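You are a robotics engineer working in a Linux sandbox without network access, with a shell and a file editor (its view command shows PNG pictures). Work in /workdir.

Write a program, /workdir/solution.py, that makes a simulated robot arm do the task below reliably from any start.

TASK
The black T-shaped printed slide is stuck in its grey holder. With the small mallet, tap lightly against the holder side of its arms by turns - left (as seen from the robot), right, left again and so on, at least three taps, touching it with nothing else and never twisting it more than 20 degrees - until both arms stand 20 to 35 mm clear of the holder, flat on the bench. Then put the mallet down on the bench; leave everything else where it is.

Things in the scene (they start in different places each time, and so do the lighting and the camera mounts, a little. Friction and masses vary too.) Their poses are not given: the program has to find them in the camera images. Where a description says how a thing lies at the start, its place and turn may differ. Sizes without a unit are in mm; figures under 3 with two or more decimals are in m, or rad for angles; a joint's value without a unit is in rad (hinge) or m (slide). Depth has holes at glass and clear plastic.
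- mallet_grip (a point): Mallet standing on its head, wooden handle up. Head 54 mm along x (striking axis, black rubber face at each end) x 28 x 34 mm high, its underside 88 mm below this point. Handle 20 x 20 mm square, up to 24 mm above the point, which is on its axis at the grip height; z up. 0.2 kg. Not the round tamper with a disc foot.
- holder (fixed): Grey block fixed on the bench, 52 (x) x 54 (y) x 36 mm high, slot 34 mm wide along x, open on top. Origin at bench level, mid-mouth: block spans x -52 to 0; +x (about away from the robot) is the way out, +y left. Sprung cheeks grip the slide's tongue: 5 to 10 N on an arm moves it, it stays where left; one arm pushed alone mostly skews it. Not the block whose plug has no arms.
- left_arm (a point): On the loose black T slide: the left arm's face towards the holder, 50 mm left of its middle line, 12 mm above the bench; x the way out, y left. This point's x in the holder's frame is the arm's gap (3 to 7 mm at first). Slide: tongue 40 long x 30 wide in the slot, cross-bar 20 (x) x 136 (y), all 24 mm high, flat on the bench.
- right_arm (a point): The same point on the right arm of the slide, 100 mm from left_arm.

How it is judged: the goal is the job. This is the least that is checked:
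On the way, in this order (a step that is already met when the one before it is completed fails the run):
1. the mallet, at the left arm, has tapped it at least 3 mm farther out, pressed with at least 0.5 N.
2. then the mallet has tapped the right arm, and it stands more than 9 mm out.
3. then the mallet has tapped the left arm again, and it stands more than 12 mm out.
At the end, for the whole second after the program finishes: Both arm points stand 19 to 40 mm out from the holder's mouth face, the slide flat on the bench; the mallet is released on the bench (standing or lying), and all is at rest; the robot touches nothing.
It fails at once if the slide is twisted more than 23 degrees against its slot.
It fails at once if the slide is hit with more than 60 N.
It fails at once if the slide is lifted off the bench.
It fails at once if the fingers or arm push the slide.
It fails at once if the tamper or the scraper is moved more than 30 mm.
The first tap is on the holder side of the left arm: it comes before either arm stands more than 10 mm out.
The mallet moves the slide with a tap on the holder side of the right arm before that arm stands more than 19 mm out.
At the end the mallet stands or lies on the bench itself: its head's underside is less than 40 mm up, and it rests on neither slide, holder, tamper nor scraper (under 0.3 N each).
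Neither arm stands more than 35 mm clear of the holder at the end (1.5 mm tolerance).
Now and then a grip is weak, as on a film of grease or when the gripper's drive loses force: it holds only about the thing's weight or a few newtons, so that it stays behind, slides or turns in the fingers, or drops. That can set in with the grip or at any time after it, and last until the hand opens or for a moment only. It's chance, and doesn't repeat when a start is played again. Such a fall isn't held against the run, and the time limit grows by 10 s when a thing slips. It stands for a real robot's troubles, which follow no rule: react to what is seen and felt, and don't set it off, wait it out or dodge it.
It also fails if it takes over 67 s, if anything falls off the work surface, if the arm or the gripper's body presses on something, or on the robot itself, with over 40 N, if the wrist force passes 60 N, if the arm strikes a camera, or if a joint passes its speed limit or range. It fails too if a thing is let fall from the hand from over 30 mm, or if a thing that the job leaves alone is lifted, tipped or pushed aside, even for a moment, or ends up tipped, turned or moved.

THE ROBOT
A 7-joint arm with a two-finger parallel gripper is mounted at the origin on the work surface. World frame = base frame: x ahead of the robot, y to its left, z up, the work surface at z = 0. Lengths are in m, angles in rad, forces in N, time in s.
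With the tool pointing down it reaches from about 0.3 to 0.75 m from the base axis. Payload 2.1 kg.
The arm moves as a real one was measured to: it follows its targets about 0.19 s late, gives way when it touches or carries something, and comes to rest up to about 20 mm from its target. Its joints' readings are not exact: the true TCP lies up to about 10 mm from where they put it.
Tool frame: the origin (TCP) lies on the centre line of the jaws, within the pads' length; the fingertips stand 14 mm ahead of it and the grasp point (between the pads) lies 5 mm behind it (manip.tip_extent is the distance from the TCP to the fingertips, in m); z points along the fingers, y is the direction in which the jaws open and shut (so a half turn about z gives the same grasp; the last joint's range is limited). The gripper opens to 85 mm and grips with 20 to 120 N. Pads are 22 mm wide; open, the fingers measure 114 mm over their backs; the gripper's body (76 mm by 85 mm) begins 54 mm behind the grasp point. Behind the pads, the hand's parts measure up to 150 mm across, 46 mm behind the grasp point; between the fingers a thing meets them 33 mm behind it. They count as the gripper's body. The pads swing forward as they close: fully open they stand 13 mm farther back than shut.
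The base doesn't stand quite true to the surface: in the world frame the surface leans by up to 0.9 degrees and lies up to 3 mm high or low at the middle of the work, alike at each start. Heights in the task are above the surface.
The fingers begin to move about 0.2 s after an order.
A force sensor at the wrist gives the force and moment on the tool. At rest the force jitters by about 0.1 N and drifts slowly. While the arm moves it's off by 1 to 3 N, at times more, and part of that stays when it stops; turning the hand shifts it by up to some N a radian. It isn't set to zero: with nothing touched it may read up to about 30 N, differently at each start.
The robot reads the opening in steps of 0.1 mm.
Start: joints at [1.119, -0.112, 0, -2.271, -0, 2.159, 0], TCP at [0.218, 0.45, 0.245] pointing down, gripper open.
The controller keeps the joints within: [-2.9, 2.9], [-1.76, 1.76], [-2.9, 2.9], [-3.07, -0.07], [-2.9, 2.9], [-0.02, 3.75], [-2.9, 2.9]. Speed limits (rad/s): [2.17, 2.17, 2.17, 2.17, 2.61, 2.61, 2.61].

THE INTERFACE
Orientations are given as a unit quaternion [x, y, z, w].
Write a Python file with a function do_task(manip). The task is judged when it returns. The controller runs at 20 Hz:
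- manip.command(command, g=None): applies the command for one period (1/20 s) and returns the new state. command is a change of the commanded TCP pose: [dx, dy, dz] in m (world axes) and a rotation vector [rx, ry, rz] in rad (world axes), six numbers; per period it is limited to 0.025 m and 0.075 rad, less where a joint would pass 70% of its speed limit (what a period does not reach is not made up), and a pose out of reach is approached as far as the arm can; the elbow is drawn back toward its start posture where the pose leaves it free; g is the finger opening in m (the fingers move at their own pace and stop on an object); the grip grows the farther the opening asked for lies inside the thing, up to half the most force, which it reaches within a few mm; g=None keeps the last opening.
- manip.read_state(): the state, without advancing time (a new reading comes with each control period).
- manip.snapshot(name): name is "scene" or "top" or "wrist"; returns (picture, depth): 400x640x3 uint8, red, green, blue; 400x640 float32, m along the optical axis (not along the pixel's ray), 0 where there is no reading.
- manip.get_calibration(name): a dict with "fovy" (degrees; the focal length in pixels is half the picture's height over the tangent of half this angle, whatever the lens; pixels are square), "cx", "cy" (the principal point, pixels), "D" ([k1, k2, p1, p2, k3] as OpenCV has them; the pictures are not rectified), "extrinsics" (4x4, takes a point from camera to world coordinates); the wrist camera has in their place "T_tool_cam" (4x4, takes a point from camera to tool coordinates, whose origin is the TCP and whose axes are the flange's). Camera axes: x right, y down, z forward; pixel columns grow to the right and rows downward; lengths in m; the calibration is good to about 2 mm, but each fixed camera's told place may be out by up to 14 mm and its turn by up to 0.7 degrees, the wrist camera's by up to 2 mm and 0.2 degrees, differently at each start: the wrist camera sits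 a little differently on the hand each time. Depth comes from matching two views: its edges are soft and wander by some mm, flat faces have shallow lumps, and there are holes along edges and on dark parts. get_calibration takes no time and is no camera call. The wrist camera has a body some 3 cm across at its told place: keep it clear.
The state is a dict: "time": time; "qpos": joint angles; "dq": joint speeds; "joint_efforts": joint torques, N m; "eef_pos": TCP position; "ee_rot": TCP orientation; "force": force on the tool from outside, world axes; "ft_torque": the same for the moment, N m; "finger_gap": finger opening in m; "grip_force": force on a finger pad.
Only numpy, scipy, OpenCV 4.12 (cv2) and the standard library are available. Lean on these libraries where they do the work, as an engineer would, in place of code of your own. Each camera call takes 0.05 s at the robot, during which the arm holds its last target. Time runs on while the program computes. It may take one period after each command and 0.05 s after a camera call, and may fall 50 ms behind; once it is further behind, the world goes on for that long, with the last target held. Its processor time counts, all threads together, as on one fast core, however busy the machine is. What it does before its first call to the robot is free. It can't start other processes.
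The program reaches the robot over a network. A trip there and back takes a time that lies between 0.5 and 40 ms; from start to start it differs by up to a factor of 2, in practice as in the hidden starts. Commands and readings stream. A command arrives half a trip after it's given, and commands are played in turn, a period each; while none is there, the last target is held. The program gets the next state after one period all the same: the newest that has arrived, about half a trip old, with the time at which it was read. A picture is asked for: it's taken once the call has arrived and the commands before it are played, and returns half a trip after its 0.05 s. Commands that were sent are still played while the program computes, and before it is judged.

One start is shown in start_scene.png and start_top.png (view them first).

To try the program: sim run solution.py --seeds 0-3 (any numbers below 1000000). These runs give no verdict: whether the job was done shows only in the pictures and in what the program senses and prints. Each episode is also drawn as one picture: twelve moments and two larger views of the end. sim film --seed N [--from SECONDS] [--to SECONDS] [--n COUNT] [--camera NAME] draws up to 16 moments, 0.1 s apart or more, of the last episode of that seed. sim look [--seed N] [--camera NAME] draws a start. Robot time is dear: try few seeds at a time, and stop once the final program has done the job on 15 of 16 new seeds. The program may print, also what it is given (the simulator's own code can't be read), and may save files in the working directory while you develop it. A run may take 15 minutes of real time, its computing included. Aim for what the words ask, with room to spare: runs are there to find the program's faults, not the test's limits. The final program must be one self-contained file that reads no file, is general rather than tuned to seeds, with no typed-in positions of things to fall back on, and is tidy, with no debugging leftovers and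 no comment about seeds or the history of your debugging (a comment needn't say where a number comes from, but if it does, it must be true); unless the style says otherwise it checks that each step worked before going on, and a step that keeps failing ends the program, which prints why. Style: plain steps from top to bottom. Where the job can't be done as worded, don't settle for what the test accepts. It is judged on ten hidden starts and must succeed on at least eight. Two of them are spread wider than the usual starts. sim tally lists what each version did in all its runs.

View /workdir/start_scene.png

View /workdir/start_top.png

```bash
cd /workdir; ls -la; sim --help; sim run --help; sim look --help; sim film --help; nproc
```

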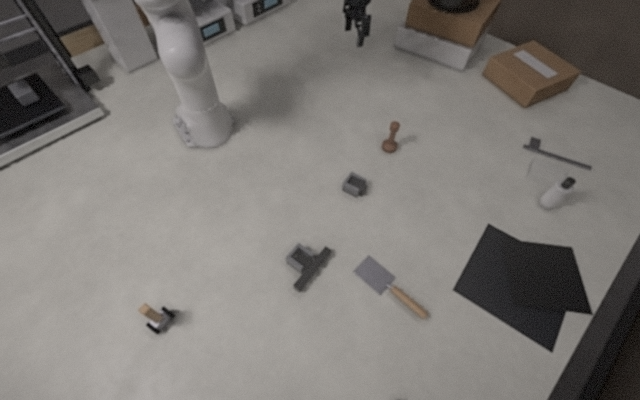

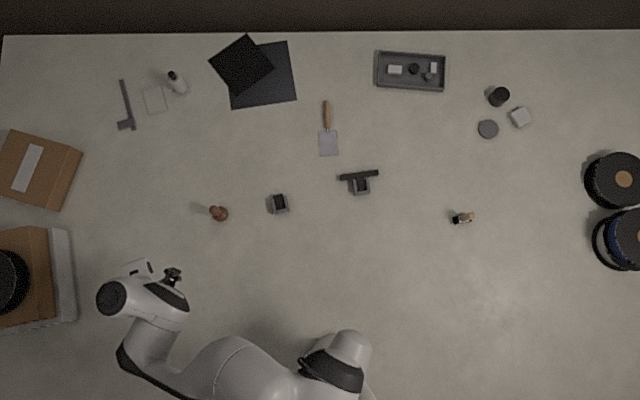

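```text
total 664
drwxr-xr-x  3 agent agent   4096 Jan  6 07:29 .
drwxr-xr-x 23 root  root    4096 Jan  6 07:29 ..
drwxr-xr-x  2 agent agent   4096 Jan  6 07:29 pics
-rw-r--r--  1 agent agent 326560 Jan  1  1970 start_scene.png
-rw-r--r--  1 agent agent 338280 Jan  1  1970 start_top.png
usage: sim [-h] {run,look,film,tally} ...

positional arguments:
  {run,look,film,tally}

options:
  -h, --help            show this help message and exit
usage: sim run [-h] [--seeds SEEDS] [--film] program

positional arguments:
  program

options:
  -h, --help     show this help message and exit
  --seeds SEEDS
  --film
usage: sim look [-h] [--seed SEED] [--camera CAMERA]

options:
  -h, --help       show this help message and exit
  --seed SEED
  --camera CAMERA
usage: sim film [-h] [--seed SEED] [--from START] [--to STOP] [--n N]
                [--camera CAMERA]

options:
  -h, --help       show this help message and exit
  --seed SEED
  --from START
  --to STOP
  --n N
  --camera CAMERA
4
```

```bash
cd /workdir; mkdir -p d; cat > probe.py <<'E'
import numpy as np, pickle, time,os
def do_task(manip):
    s=manip.read_state(); print(s, manip.tip_extent, [a for a in dir(manip) if a[0]!='_'])
    out={'s':s}
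    for n in ('scene','top','wrist'):
        out[n]=manip.snapshot(n)+(manip.get_calibration(n),)
        print(n,out[n][2])
    pickle.dump(out,open('d/p_%d.pkl'%(int(time.time()*1000)),'wb'))
E
sim run probe.py --seeds 0-5; ls d pics; python3 -c "import matplotlib; print(1)"; python3 -c "import cv2,scipy;print(cv2.__version__)"
```

```text
seed 0: ran (1.54 s)
  peaks (forces smoothed over 0.04 s; joint_speed as a share of its limit): {'wrist_N': 0.03, 'joint_speed': 0.0}
  printed:
    {'time': 0.0, 'qpos': array([ 1.11898851e+00, -1.08398795e-01,  2.25580532e-05, -2.27114642e+00,
           -7.42148057e-08,  2.15926232e+00,  2.20775414e-05]), 'dq': array([-6.02643082e-04, -8.63845911e-04, -9.33948751e-04, -1.61210308e-04,
            1.17381687e-04,  7.61617570e-04,  8.73751430e-05]), 'joint_efforts': array([-2.45101270e-02, -2.70462713e+01, -1.54965719e-01,  2.26717528e+01,
            5.76519833e-01,  2.52806170e+00, -1.43811464e-02]), 'eef_pos': array([0.21811051, 0.44947185, 0.24356364]), 'ee_rot': array([ 0.84752226,  0.53075699, -0.00147625,  0.00092602]), 'force': array([  3.43612196,   6.43675361, -10.77087873]), 'ft_torque': array([ 0.14892654, -0.20311365, -0.0752425 ]), 'grip_force': 0.0, 'finger_gap': 0.085347} 0.014 ['Unreachable', 'command', 'get_calibration', 'read_state', 'snapshot', 'tip_extent']
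    scene {'fovy': 60.86791635856793, 'cx': 315.80241079074995, 'cy': 196.34452174108674, 'D': array([0.01577301, 0.        , 0.        , 0.        , 0.        ]), 'extrinsics': array([[ 0.72169182,  0.58455242, -0.37075516,  0.83910016],
           [ 0.69203195, -0.59698423,  0.40583445, -0.34136266],
           [ 0.01589653, -0.54946182, -0.83536759,  0.87489602],
           [ 0.        ,  0.        ,  0.        ,  1.        ]])}
    top {'fovy': 50.60914330864716, 'cx': 318.7722179312928, 'cy': 199.01525108973613, 'D': array([-0.00355804,  0.        ,  0.        ,  0.        ,  0.        ]), 'extrinsics': array([[-0.0129405 , -0.98033905,  0.19689565,  0.23648882],
           [-0.99981919,  0.01542974,  0.01111358,  0.01440269],
           [-0.01393313, -0.19671623, -0.98036146,  1.41795187],
           [ 0.        ,  0.        ,  0.        ,  1.        ]])}
    wrist {'fovy': 60.87058614344894, 'cx': 320.7160939790016, 'cy': 204.87131478810505, 'D': array([-0.02374608,  0.        ,  0.        ,  0.        ,  0.        ]), 'T_tool_cam': array([[-5.25065799e-04,  9.58602232e-01,  2.84748108e-01,
            -7.24089924e-02],
           [-9.99999803e-01, -6.01410621e-04,  1.80678527e-04,
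            -6.13192272e-03],
           [ 3.44449376e-04, -2.84747957e-01,  9.58602359e-01,
            -1.28367953e-01],
           [ 0.00000000e+00,  0.00000000e+00,  0.00000000e+00,
             1.00000000e+00]])}
seed 1: ran (1.53 s)
  peaks (forces smoothed over 0.04 s; joint_speed as a share of its limit): {'wrist_N': 0.03, 'joint_speed': 0.0}
  printed:
    {'time': 0.0, 'qpos': array([ 1.11900272e+00, -1.08385772e-01,  2.74023054e-06, -2.27116057e+00,
            3.94008041e-06,  2.15929991e+00, -6.01057486e-06]), 'dq': array([-0.00051074, -0.00063044,  0.00026512,  0.00038249,  0.00019627,
            0.00028456,  0.00026743]), 'joint_efforts': array([-2.36531445e-02, -2.70398945e+01, -1.51900176e-01,  2.26793436e+01,
            5.82200173e-01,  2.53051083e+00, -1.44809893e-02]), 'eef_pos': array([0.2181135 , 0.44947376, 0.24355402]), 'ee_rot': array([ 0.84751686,  0.53076563, -0.00147331,  0.00092091]), 'force': array([ 0.91227066, -6.25575086, -2.78063843]), 'ft_torque': array([-0.06542705,  0.01975218, -0.07812912]), 'grip_force': 0.0, 'finger_gap': 0.085347} 0.014 ['Unreachable', 'command', 'get_calibration', 'read_state', 'snapshot', 'tip_extent']
    scene {'fovy': 60.86791635856793, 'cx': 315.80241079074995, 'cy': 196.34452174108674, 'D': array([0.01577301, 0.        , 0.        , 0.        , 0.        ]), 'extrinsics': array([[ 0.73945378,  0.557521  , -0.37733068,  0.84599872],
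           [ 0.67286696, -0.59425258,  0.44058362, -0.36205843],
           [ 0.02140489, -0.57968457, -0.81455978,  0.83015376],
           [ 0.        ,  0.        ,  0.        ,  1.        ]])}
    top {'fovy': 50.60914330864716, 'cx': 318.7722179312928, 'cy': 199.01525108973613, 'D': array([-0.00355804,  0.        ,  0.        ,  0.        ,  0.        ]), 'extrinsics': array([[-0.03813421, -0.97839142,  0.20321419,  0.20811844],
           [-0.99888603,  0.04297914,  0.01948038,  0.0274566 ],
           [-0.02779341, -0.20224494, -0.9789405 ,  1.43335011],
           [ 0.        ,  0.        ,  0.        ,  1.        ]])}
    wrist {'fovy': 60.87058614344894, 'cx': 320.7160939790016, 'cy': 204.87131478810505, 'D': array([-0.02374608,  0.        ,  0.        ,  0.        ,  0.        ]), 'T_tool_cam': array([[-5.25065799e-04,  9.58602232e-01,  2.84748108e-01,
            -7.24090091e-02],
           [-9.99999803e-01, -6.01410621e-04,  1.80678527e-04,
            -6.13144931e-03],
           [ 3.44449376e-04, -2.84747957e-01,  9.58602359e-01,
            -1.28367141e-01],
           [ 0.00000000e+00,  0.00000000e+00,  0.00000000e+00,
             1.00000000e+00]])}
seed 2: ran (1.57 s)
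  peaks (forces smoothed over 0.04 s; joint_speed as a share of its limit): {'wrist_N': 0.03, 'joint_speed': 0.0}
  printed:
    {'time': 0.0, 'qpos': array([ 1.11902184e+00, -1.08385286e-01,  1.18798573e-05, -2.27114775e+00,
           -1.15206165e-05,  2.15931131e+00,  3.45988149e-06]), 'dq': array([ 4.17622674e-04, -3.79683190e-04, -3.68078659e-05, -6.19396109e-04,
            1.18688606e-04, -3.61209851e-05,  7.31579842e-05]), 'joint_efforts': array([-2.46251663e-02, -2.70457477e+01, -1.61430753e-01,  2.26716832e+01,
            5.78266816e-01,  2.52849449e+00, -2.12786242e-02]), 'eef_pos': array([0.21810692, 0.44948617, 0.24356056]), 'ee_rot': array([ 0.84750962,  0.53077723, -0.00145956,  0.0009205 ]), 'force': array([-0.25840722, -2.28565763, -9.2750541 ]), 'ft_torque': array([ 0.09069482,  0.12508688, -0.03433248]), 'grip_force': 0.0, 'finger_gap': 0.085347} 0.014 ['Unreachable', 'command', 'get_calibration', 'read_state', 'snapshot', 'tip_extent']
    scene {'fovy': 60.86791635856793, 'cx': 315.80241079074995, 'cy': 196.34452174108674, 'D': array([0.01577301, 0.        , 0.        , 0.        , 0.        ]), 'extrinsics': array([[ 0.71042617,  0.59173924, -0.38097156,  0.8553675 ],
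           [ 0.70375745, -0.5938737 ,  0.3899224 , -0.32704496],
           [ 0.0044834 , -0.54512265, -0.83834432,  0.85210035],
           [ 0.        ,  0.        ,  0.        ,  1.        ]])}
    top {'fovy': 50.60914330864716, 'cx': 318.7722179312928, 'cy': 199.01525108973613, 'D': array([-0.00355804,  0.        ,  0.        ,  0.        ,  0.        ]), 'extrinsics': array([[ 0.01054794, -0.97901133,  0.2035327 ,  0.22631404],
           [-0.99991511, -0.01188391, -0.00534281,  0.03987719],
           [ 0.00764944, -0.20345906, -0.97905357,  1.44944274],
           [ 0.        ,  0.        ,  0.        ,  1.        ]])}
    wrist {'fovy': 60.87058614344894, 'cx': 320.7160939790016, 'cy': 204.87131478810505, 'D': array([-0.02374608,  0.        ,  0.        ,  0.        ,  0.        ]), 'T_tool_cam': array([[-5.25065799e-04,  9.58602232e-01,  2.84748108e-01,
            -7.24097196e-02],
           [-9.99999803e-01, -6.01410621e-04,  1.80678527e-04,
            -6.13110734e-03],
           [ 3.44449376e-04, -2.84747957e-01,  9.58602359e-01,
            -1.28366280e-01],
           [ 0.00000000e+00,  0.00000000e+00,  0.00000000e+00,
             1.00000000e+00]])}
seed 3: ran (1.55 s)
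  peaks (forces smoothed over 0.04 s; joint_speed as a share of its limit): {'wrist_N': 0.03, 'joint_speed': 0.0}
  printed:
    {'time': 0.0, 'qpos': array([ 1.11900806e+00, -1.08387843e-01, -2.31351816e-06, -2.27114936e+00,
            2.30659228e-05,  2.15929242e+00,  7.94086047e-06]), 'dq': array([ 8.95618292e-05, -2.55644066e-04, -5.37475475e-04, -4.73064860e-04,
           -1.85800280e-04, -5.74899341e-04, -8.80138019e-06]), 'joint_efforts': array([-1.81510893e-02, -2.70430246e+01, -1.58101515e-01,  2.26658596e+01,
            5.78101031e-01,  2.53219572e+00, -1.31501315e-02]), 'eef_pos': array([0.21811156, 0.44947782, 0.24355946]), 'ee_rot': array([ 0.84752331,  0.53075534, -0.00147521,  0.00091242]), 'force': array([3.07448631, 0.0726584 , 0.45318225]), 'ft_torque': array([ 0.00223741, -0.04404471, -0.02360473]), 'grip_force': 0.0, 'finger_gap': 0.085347} 0.014 ['Unreachable', 'command', 'get_calibration', 'read_state', 'snapshot', 'tip_extent']
    scene {'fovy': 60.86791635856793, 'cx': 315.80241079074995, 'cy': 196.34452174108674, 'D': array([0.01577301, 0.        , 0.        , 0.        , 0.        ]), 'extrinsics': array([[ 0.71371836,  0.59070399, -0.37639726,  0.85777891],
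           [ 0.70036148, -0.5941786 ,  0.39553203, -0.3421042 ],
           [ 0.00999515, -0.54591261, -0.8377825 ,  0.85467331],
           [ 0.        ,  0.        ,  0.        ,  1.        ]])}
    top {'fovy': 50.60914330864716, 'cx': 318.7722179312928, 'cy': 199.01525108973613, 'D': array([-0.00355804,  0.        ,  0.        ,  0.        ,  0.        ]), 'extrinsics': array([[ 0.02343531, -0.98423871,  0.17528535,  0.23948062],
           [-0.99962963, -0.02064376,  0.01773248,  0.02442041],
           [-0.01383445, -0.175636  , -0.98435797,  1.44629167],
           [ 0.        ,  0.        ,  0.        ,  1.        ]])}
    wrist {'fovy': 60.87058614344894, 'cx': 320.7160939790016, 'cy': 204.87131478810505, 'D': array([-0.02374608,  0.        ,  0.        ,  0.        ,  0.        ]), 'T_tool_cam': array([[-5.25065799e-04,  9.58602232e-01,  2.84748108e-01,
            -7.24093791e-02],
           [-9.99999803e-01, -6.01410621e-04,  1.80678527e-04,
            -6.13170453e-03],
           [ 3.44449376e-04, -2.84747957e-01,  9.58602359e-01,
            -1.28367427e-01],
           [ 0.00000000e+00,  0.00000000e+00,  0.00000000e+00,
             1.00000000e+00]])}
seed 4: ran (1.52 s)
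  peaks (forces smoothed over 0.04 s; joint_speed as a share of its limit): {'wrist_N': 0.03, 'joint_speed': 0.0}
  printed:
    {'time': 0.0, 'qpos': array([ 1.11900607e+00, -1.08385174e-01,  7.86705094e-06, -2.27113797e+00,
            6.90438711e-06,  2.15929145e+00, -2.28967558e-05]), 'dq': array([-1.55870110e-04, -8.82650040e-04, -7.01979588e-04, -1.29863620e-05,
            5.52431289e-05, -3.18390916e-04, -1.04309087e-05]), 'joint_efforts': array([-2.23367540e-02, -2.70509084e+01, -1.60431792e-01,  2.26728527e+01,
            5.75200163e-01,  2.53688937e+00, -2.28233943e-02]), 'eef_pos': array([0.21811235, 0.44948212, 0.24356319]), 'ee_rot': array([ 0.84751059,  0.53077567, -0.00146808,  0.0009165 ]), 'force': array([-7.74812377, -0.72537926, -2.2992345 ]), 'ft_torque': array([ 0.01060431,  0.23510249, -0.08166968]), 'grip_force': 0.0, 'finger_gap': 0.085347} 0.014 ['Unreachable', 'command', 'get_calibration', 'read_state', 'snapshot', 'tip_extent']
    scene {'fovy': 60.86791635856793, 'cx': 315.80241079074995, 'cy': 196.34452174108674, 'D': array([0.01577301, 0.        , 0.        , 0.        , 0.        ]), 'extrinsics': array([[ 0.70211626,  0.58506917, -0.40586552,  0.85355548],
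           [ 0.71206117, -0.57586925,  0.40167587, -0.31963904],
           [ 0.0012827 , -0.57102423, -0.8209322 ,  0.86189953],
           [ 0.        ,  0.        ,  0.        ,  1.        ]])}
    top {'fovy': 50.60914330864716, 'cx': 318.7722179312928, 'cy': 199.01525108973613, 'D': array([-0.00355804,  0.        ,  0.        ,  0.        ,  0.        ]), 'extrinsics': array([[ 0.07628357, -0.97562461,  0.20576063,  0.21232041],
           [-0.99699069, -0.07177874,  0.0292811 ,  0.01400367],
           [-0.01379813, -0.2073751 , -0.97816419,  1.43075332],
           [ 0.        ,  0.        ,  0.        ,  1.        ]])}
    wrist {'fovy': 60.87058614344894, 'cx': 320.7160939790016, 'cy': 204.87131478810505, 'D': array([-0.02374608,  0.        ,  0.        ,  0.        ,  0.        ]), 'T_tool_cam': array([[-5.25065799e-04,  9.58602232e-01,  2.84748108e-01,
            -7.24086902e-02],
           [-9.99999803e-01, -6.01410621e-04,  1.80678527e-04,
            -6.13134875e-03],
           [ 3.44449376e-04, -2.84747957e-01,  9.58602359e-01,
            -1.28367098e-01],
           [ 0.00000000e+00,  0.00000000e+00,  0.00000000e+00,
             1.00000000e+00]])}
seed 5: ran (1.57 s)
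  peaks (forces smoothed over 0.04 s; joint_speed as a share of its limit): {'wrist_N': 0.03, 'joint_speed': 0.0}
  printed:
    {'time': 0.0, 'qpos': array([ 1.11900913e+00, -1.08400242e-01,  4.17201061e-06, -2.27117103e+00,
            9.60390017e-06,  2.15927360e+00, -2.72008032e-05]), 'dq': array([-2.82420652e-04, -1.16066667e-03, -2.22330454e-04, -1.71007654e-04,
            9.12282377e-05, -9.85161189e-04, -3.74818636e-04]), 'joint_efforts': array([-1.96770219e-02, -2.70524572e+01, -1.54587387e-01,  2.26629245e+01,
            5.74049461e-01,  2.52691083e+00, -1.17788856e-02]), 'eef_pos': array([0.21810472, 0.44946686, 0.24355423]), 'ee_rot': array([ 0.84750998,  0.53077658, -0.00148398,  0.00092489]), 'force': array([ 1.40327216, -7.54556078, -1.50057848]), 'ft_torque': array([-0.44778461, -0.14531927,  0.32255443]), 'grip_force': 0.0, 'finger_gap': 0.085347} 0.014 ['Unreachable', 'command', 'get_calibration', 'read_state', 'snapshot', 'tip_extent']
    scene {'fovy': 60.86791635856793, 'cx': 315.80241079074995, 'cy': 196.34452174108674, 'D': array([0.01577301, 0.        , 0.        , 0.        , 0.        ]), 'extrinsics': array([[ 0.72666419,  0.58052397, -0.36735687,  0.84944206],
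           [ 0.68673386, -0.59913442,  0.41162429, -0.34900045],
           [ 0.01886162, -0.55138904, -0.83403499,  0.85889332],
           [ 0.        ,  0.        ,  0.        ,  1.        ]])}
    top {'fovy': 50.60914330864716, 'cx': 318.7722179312928, 'cy': 199.01525108973613, 'D': array([-0.00355804,  0.        ,  0.        ,  0.        ,  0.        ]), 'extrinsics': array([[-2.13594729e-02, -9.80646293e-01,  1.94619171e-01,
             2.24101564e-01],
           [-9.99770958e-01,  2.12123860e-02, -2.84007499e-03,
             3.62513726e-02],
           [-1.34322796e-03, -1.94635257e-01, -9.80874769e-01,
             1.42216994e+00],
           [ 0.00000000e+00,  0.00000000e+00,  0.00000000e+00,
             1.00000000e+00]])}
    wrist {'fovy': 60.87058614344894, 'cx': 320.7160939790016, 'cy': 204.87131478810505, 'D': array([-0.02374608,  0.        ,  0.        ,  0.        ,  0.        ]), 'T_tool_cam': array([[-5.25065799e-04,  9.58602232e-01,  2.84748108e-01,
            -7.24097722e-02],
           [-9.99999803e-01, -6.01410621e-04,  1.80678527e-04,
            -6.13142386e-03],
           [ 3.44449376e-04, -2.84747957e-01,  9.58602359e-01,
            -1.28366795e-01],
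           [ 0.00000000e+00,  0.00000000e+00,  0.00000000e+00,
             1.00000000e+00]])}
6 run
d:
p_1799220736900.pkl
p_1799220737102.pkl
p_1799220737128.pkl
p_1799220737232.pkl
p_1799220742769.pkl
p_1799220743224.pkl

pics:
4.12.0
Traceback (most recent call last):
  File "<string>", line 1, in <module>
    import matplotlib; print(1)
    ^^^^^^^^^^^^^^^^^
ModuleNotFoundError: No module named 'matplotlib'
```

```bash
cd /workdir; cat > v.py <<'E'
import numpy as np,cv2,pickle,glob
def cloud(depth,c,T):
    f=200/np.tan(np.radians(c['fovy'])/2)
    K=np.array([[f,0,c['cx']],[0,f,c['cy']],[0,0,1]])
    u,v=np.meshgrid(np.arange(640.),np.arange(400.))
    r=cv2.undistortPoints(np.stack([u,v],-1).reshape(-1,1,2),K,c['D']).reshape(400,640,2)
    P=np.dstack([r*depth[...,None],depth])
    return P@T[:3,:3].T+T[:3,3]
if __name__=='__main__':
  rows=[];rows2=[]
  for fn in sorted(glob.glob('d/p_*')):
    o=pickle.load(open(fn,'rb'))
    for n,R in (('top',rows),('scene',rows2)):
        im,d,c=o[n];P=cloud(d,c,c['extrinsics'])
        h=cv2.applyColorMap(np.clip((P[...,2]+.02)/.14*255,0,255).astype('u1'),cv2.COLORMAP_TURBO);h[d==0]=0
        R.append(np.hstack([im[...,::-1],h]))
  cv2.imwrite('a.png',np.vstack(rows[:3]));cv2.imwrite('b.png',np.vstack(rows[3:]));cv2.imwrite('c.png',np.vstack(rows2[:3]))
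  im,d,c=o['wrist'];cv2.imwrite('w.png',im[...,::-1])
E
python3 v.py
```

View /workdir/a.png

View /workdir/b.png

View /workdir/c.png

View /workdir/w.png

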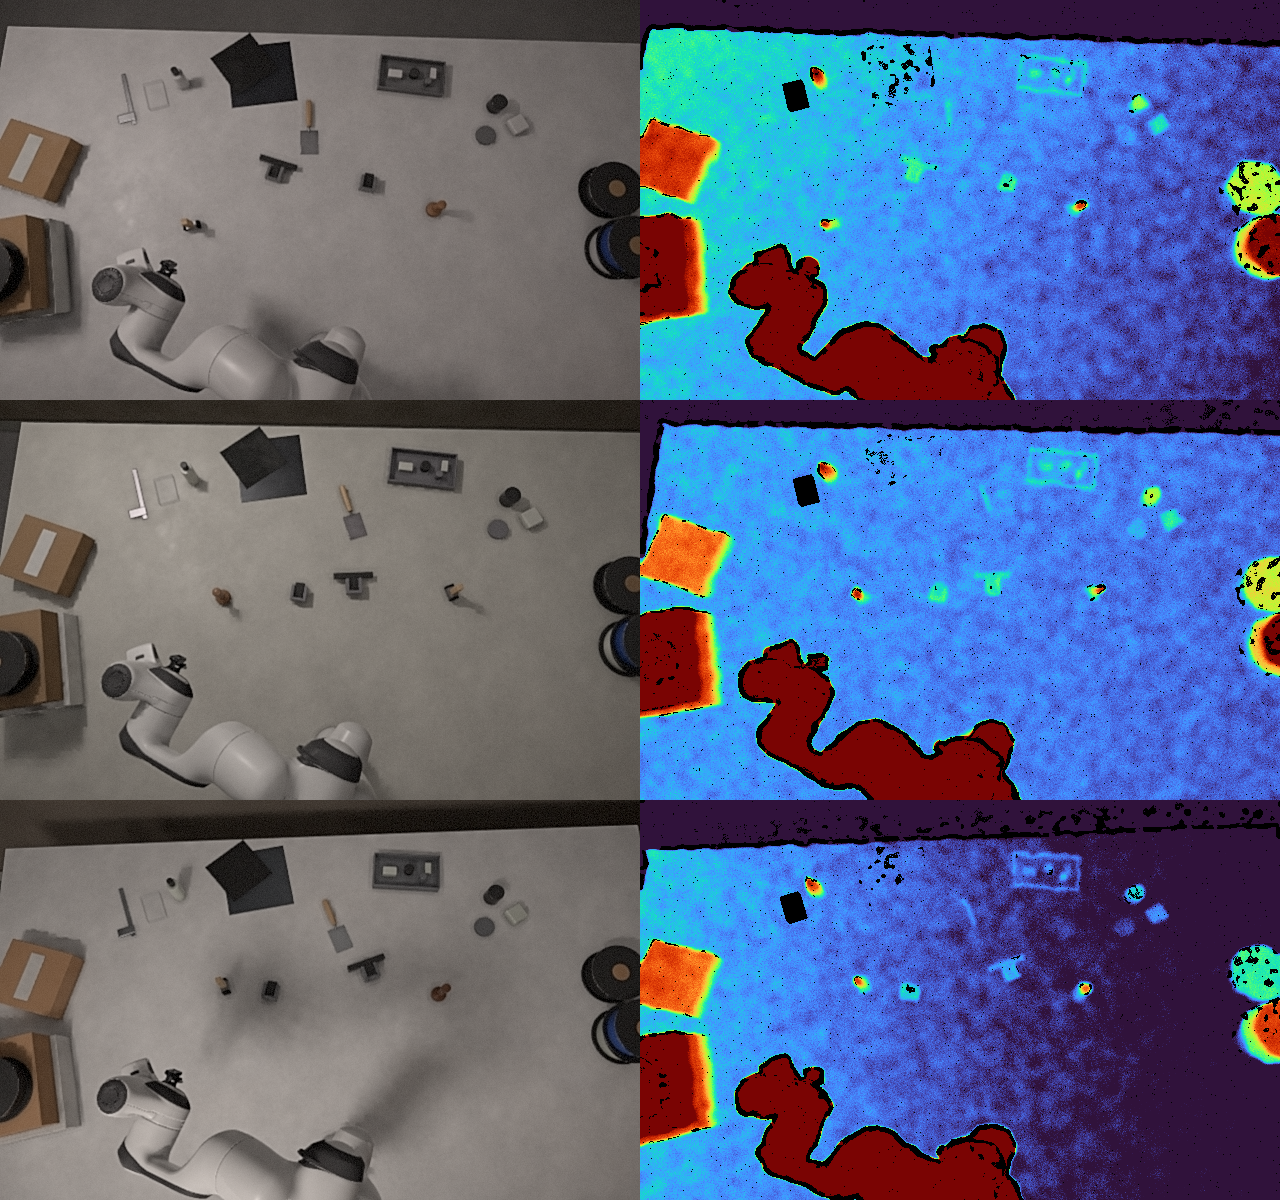

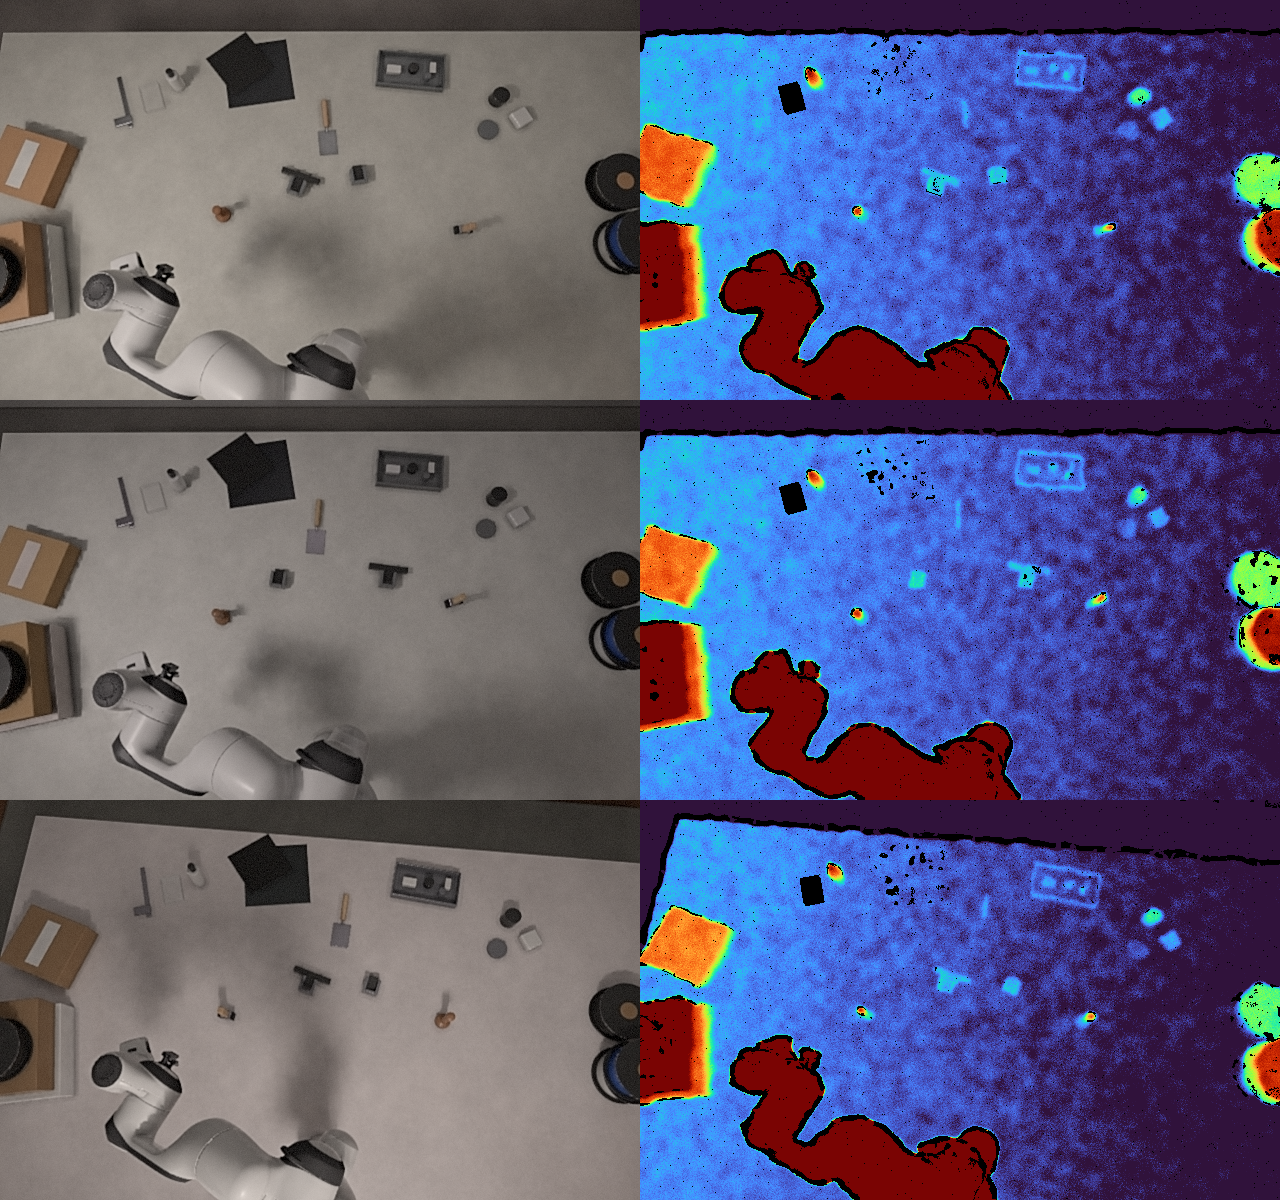

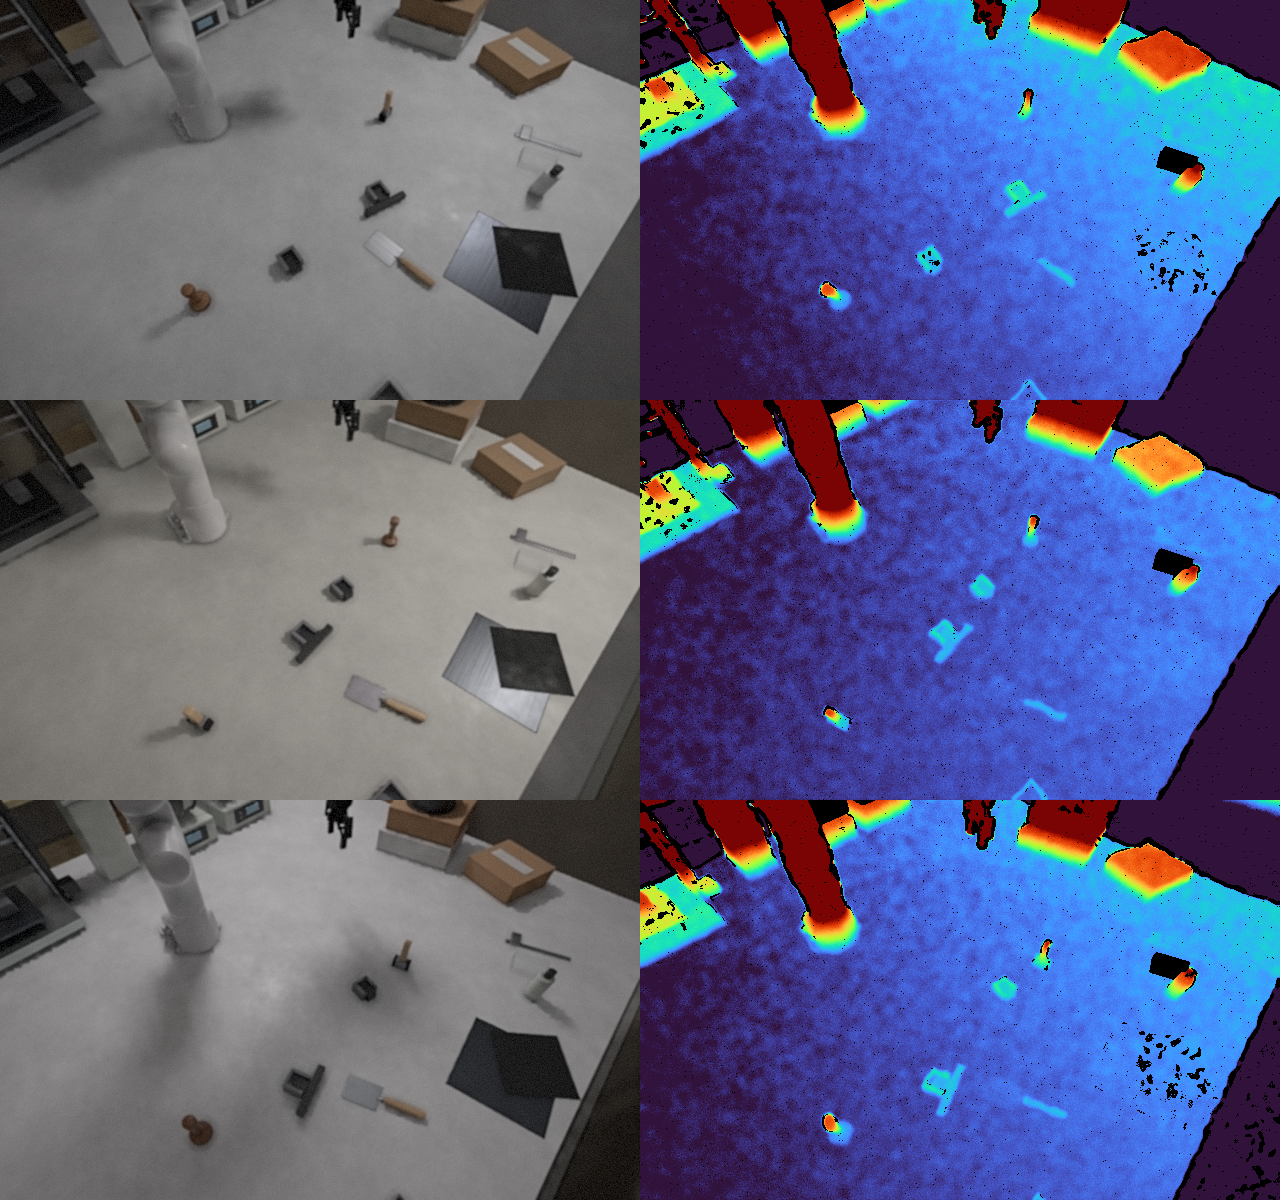

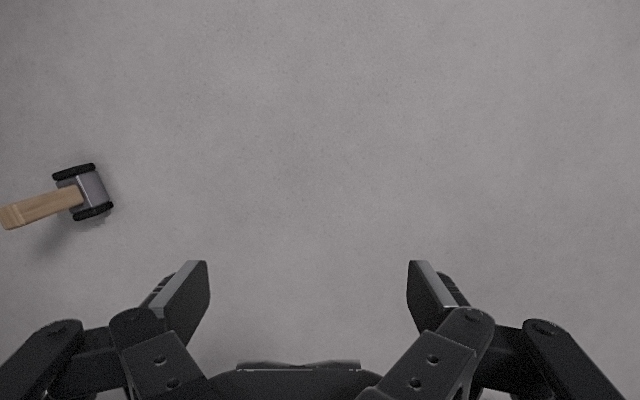

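```bash
cd /workdir; cat > t1.py <<'E'
from v import *
from scipy import ndimage as ni
crops=[]
for fn in sorted(glob.glob('d/p_*')):
    o=pickle.load(open(fn,'rb'))
    im,d,c=o['top'];P=cloud(d,c,c['extrinsics'])
    r=np.hypot(P[...,0],P[...,1])
    zone=(d>0)&(P[...,0]>.2)&(r<.8)&(abs(P[...,1])<.6)
    m=zone&(abs(P[...,2])<.04)
    A=np.dstack([P[...,0],P[...,1],np.ones_like(d)])
    for t in (.015,.008,.006):
        k=np.linalg.lstsq(A[m],P[...,2][m],rcond=None)[0];h=P[...,2]-A@k;m=zone&(abs(h)<t)
    print(fn,k,h[m].std(),np.median(im[m],0))
    lab,n=ni.label(ni.binary_closing(zone&(h>.012),iterations=2))
    row=[]
    for i in range(1,n+1):
        b=(lab==i)&(d>0)
        if b.sum()<25:continue
        p=P[b];hh=h[b];top=hh>np.percentile(hh,95)-.015
        print('  ',b.sum(),p[:,:2].mean(0).round(3),p[top,:2].mean(0).round(3),'h',np.percentile(hh,95).round(3),np.round(cv2.minAreaRect(p[:,:2].astype('f4'))[1],3),np.median(im[b][top],0),np.percentile(im[b].max(1),5))
        if np.percentile(hh,95)<.15 and len(row)<6:
            v,u=np.argwhere(b).mean(0);row.append(cv2.resize(cv2.getRectSubPix(im[...,::-1].copy(),(56,56),(u,v)),None,fx=4,fy=4,interpolation=cv2.INTER_CUBIC))
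    while len(row)<6:row.append(row[0]*0)
    crops.append(np.hstack(row))
cv2.imwrite('a.png',np.vstack(crops))
E
python3 t1.py
```

View /workdir/a.png

```text
d/p_1799220736900.pkl [8.68049761e-03 1.72262739e-02 8.25019872e-05] 0.0030255184102742625 [134. 127. 124.]
   495 [0.632 0.185] [0.629 0.186] h 0.029 [0.13  0.095] [42.  39.5 38.5] 26.0
   282 [ 0.582 -0.135] [ 0.581 -0.134] h 0.035 [0.065 0.072] [63. 60. 58.] 18.05
   233 [ 0.495 -0.368] [ 0.491 -0.364] h 0.101 [0.051 0.08 ] [95.  67.5 50. ] 65.0
   212 [0.427 0.457] [0.419 0.461] h 0.095 [0.043 0.076] [105.  85.  73.] 1.5500000000000007
   3027 [0.242 0.421] [0.225 0.437] h 0.588 [0.279 0.119] [78. 74. 73.] 26.0
d/p_1799220737102.pkl [0.00239688 0.00663251 0.00207312] 0.0029943617033442714 [133. 127. 120.]
   547 [ 0.558 -0.065] [ 0.555 -0.066] h 0.032 [0.094 0.132] [44. 42. 40.] 30.0
   347 [0.512 0.121] [0.509 0.121] h 0.033 [0.07  0.072] [67. 64. 62.] 32.0
   194 [ 0.524 -0.405] [ 0.521 -0.406] h 0.099 [0.06  0.073] [108.  93.  77.] 24.65
   232 [0.492 0.382] [0.488 0.379] h 0.103 [0.074 0.053] [93.  71.5 56.5] 50.0
   2633 [0.237 0.415] [0.223 0.43 ] h 0.587 [0.311 0.1  ] [60. 57. 56.] 34.0
d/p_1799220737128.pkl [-0.0003868   0.02275239 -0.01053025] 0.003005387372686566 [128. 122. 117.]
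   443 [ 0.609 -0.121] [ 0.607 -0.121] h 0.031 [0.077 0.135] [36. 33. 32.] 23.0
   268 [0.566 0.384] [0.562 0.383] h 0.096 [0.075 0.058] [108.   90.5  74. ] 16.0
   280 [0.537 0.226] [0.534 0.225] h 0.032 [0.073 0.073] [56. 53. 52.] 14.0
   270 [ 0.51  -0.361] [ 0.506 -0.358] h 0.107 [0.054 0.087] [61. 41. 31.] 43.0
   2100 [0.233 0.443] [0.217 0.451] h 0.586 [0.251 0.094] [63. 60. 59.] 16.0
   28 [0.246 0.513] [0.249 0.511] h 0.038 [0.015 0.058] [165.  158.5 154. ] 162.0
d/p_1799220737232.pkl [ 0.0003307   0.01683935 -0.00627224] 0.0029943100902614568 [138. 132. 124.]
   306 [ 0.601 -0.101] [ 0.601 -0.102] h 0.033 [0.064 0.072] [67. 65. 63.] 26.0
   520 [0.583 0.099] [0.583 0.099] h 0.029 [0.138 0.085] [50. 47. 45.] 36.0
   209 [0.468 0.357] [0.468 0.353] h 0.101 [0.067 0.048] [118.   86.   65.5] 67.4
   211 [ 0.408 -0.443] [ 0.407 -0.445] h 0.098 [0.038 0.088] [128.  103.5  83. ] 22.0
   3265 [0.241 0.42 ] [0.229 0.439] h 0.589 [0.29 0.1 ] [93. 89. 87.] 22.0
d/p_1799220742769.pkl [ 0.00323058  0.01490612 -0.00719494] 0.002991183403526631 [131. 125. 121.]
   44 [0.78 0.03] [0.78 0.03] h 0.021 [0.016 0.041] [92. 80. 67.] 72.0
   514 [ 0.59  -0.203] [ 0.588 -0.199] h 0.031 [0.148 0.088] [38. 35. 34.] 23.0
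   266 [0.574 0.174] [0.573 0.173] h 0.033 [0.056 0.065] [48. 45. 45.] 18.25
   232 [ 0.484 -0.428] [ 0.483 -0.424] h 0.099 [0.043 0.092] [116.  98.  82.] 14.650000000000002
   201 [0.449 0.362] [0.448 0.357] h 0.102 [0.068 0.047] [94. 70. 56.] 53.0
   2809 [0.238 0.422] [0.222 0.434] h 0.586 [0.292 0.1  ] [75. 71. 71.] 17.0
d/p_1799220743224.pkl [ 0.00232865  0.01765988 -0.01124996] 0.003005383944903077 [151. 140. 136.]
   515 [0.577 0.094] [0.575 0.095] h 0.029 [0.131 0.086] [39. 36. 35.] 25.0
   273 [ 0.57 -0.12] [ 0.569 -0.12 ] h 0.033 [0.068 0.064] [59. 55. 55.] 29.6
   175 [0.434 0.37 ] [0.435 0.368] h 0.096 [0.068 0.046] [131.5 109.   88.5] 21.700000000000003
   235 [ 0.469 -0.37 ] [ 0.472 -0.373] h 0.101 [0.045 0.081] [115.5  85.   66. ] 76.7
   2354 [0.237 0.429] [0.222 0.439] h 0.585 [0.284 0.1  ] [52. 49. 48.] 22.0
```

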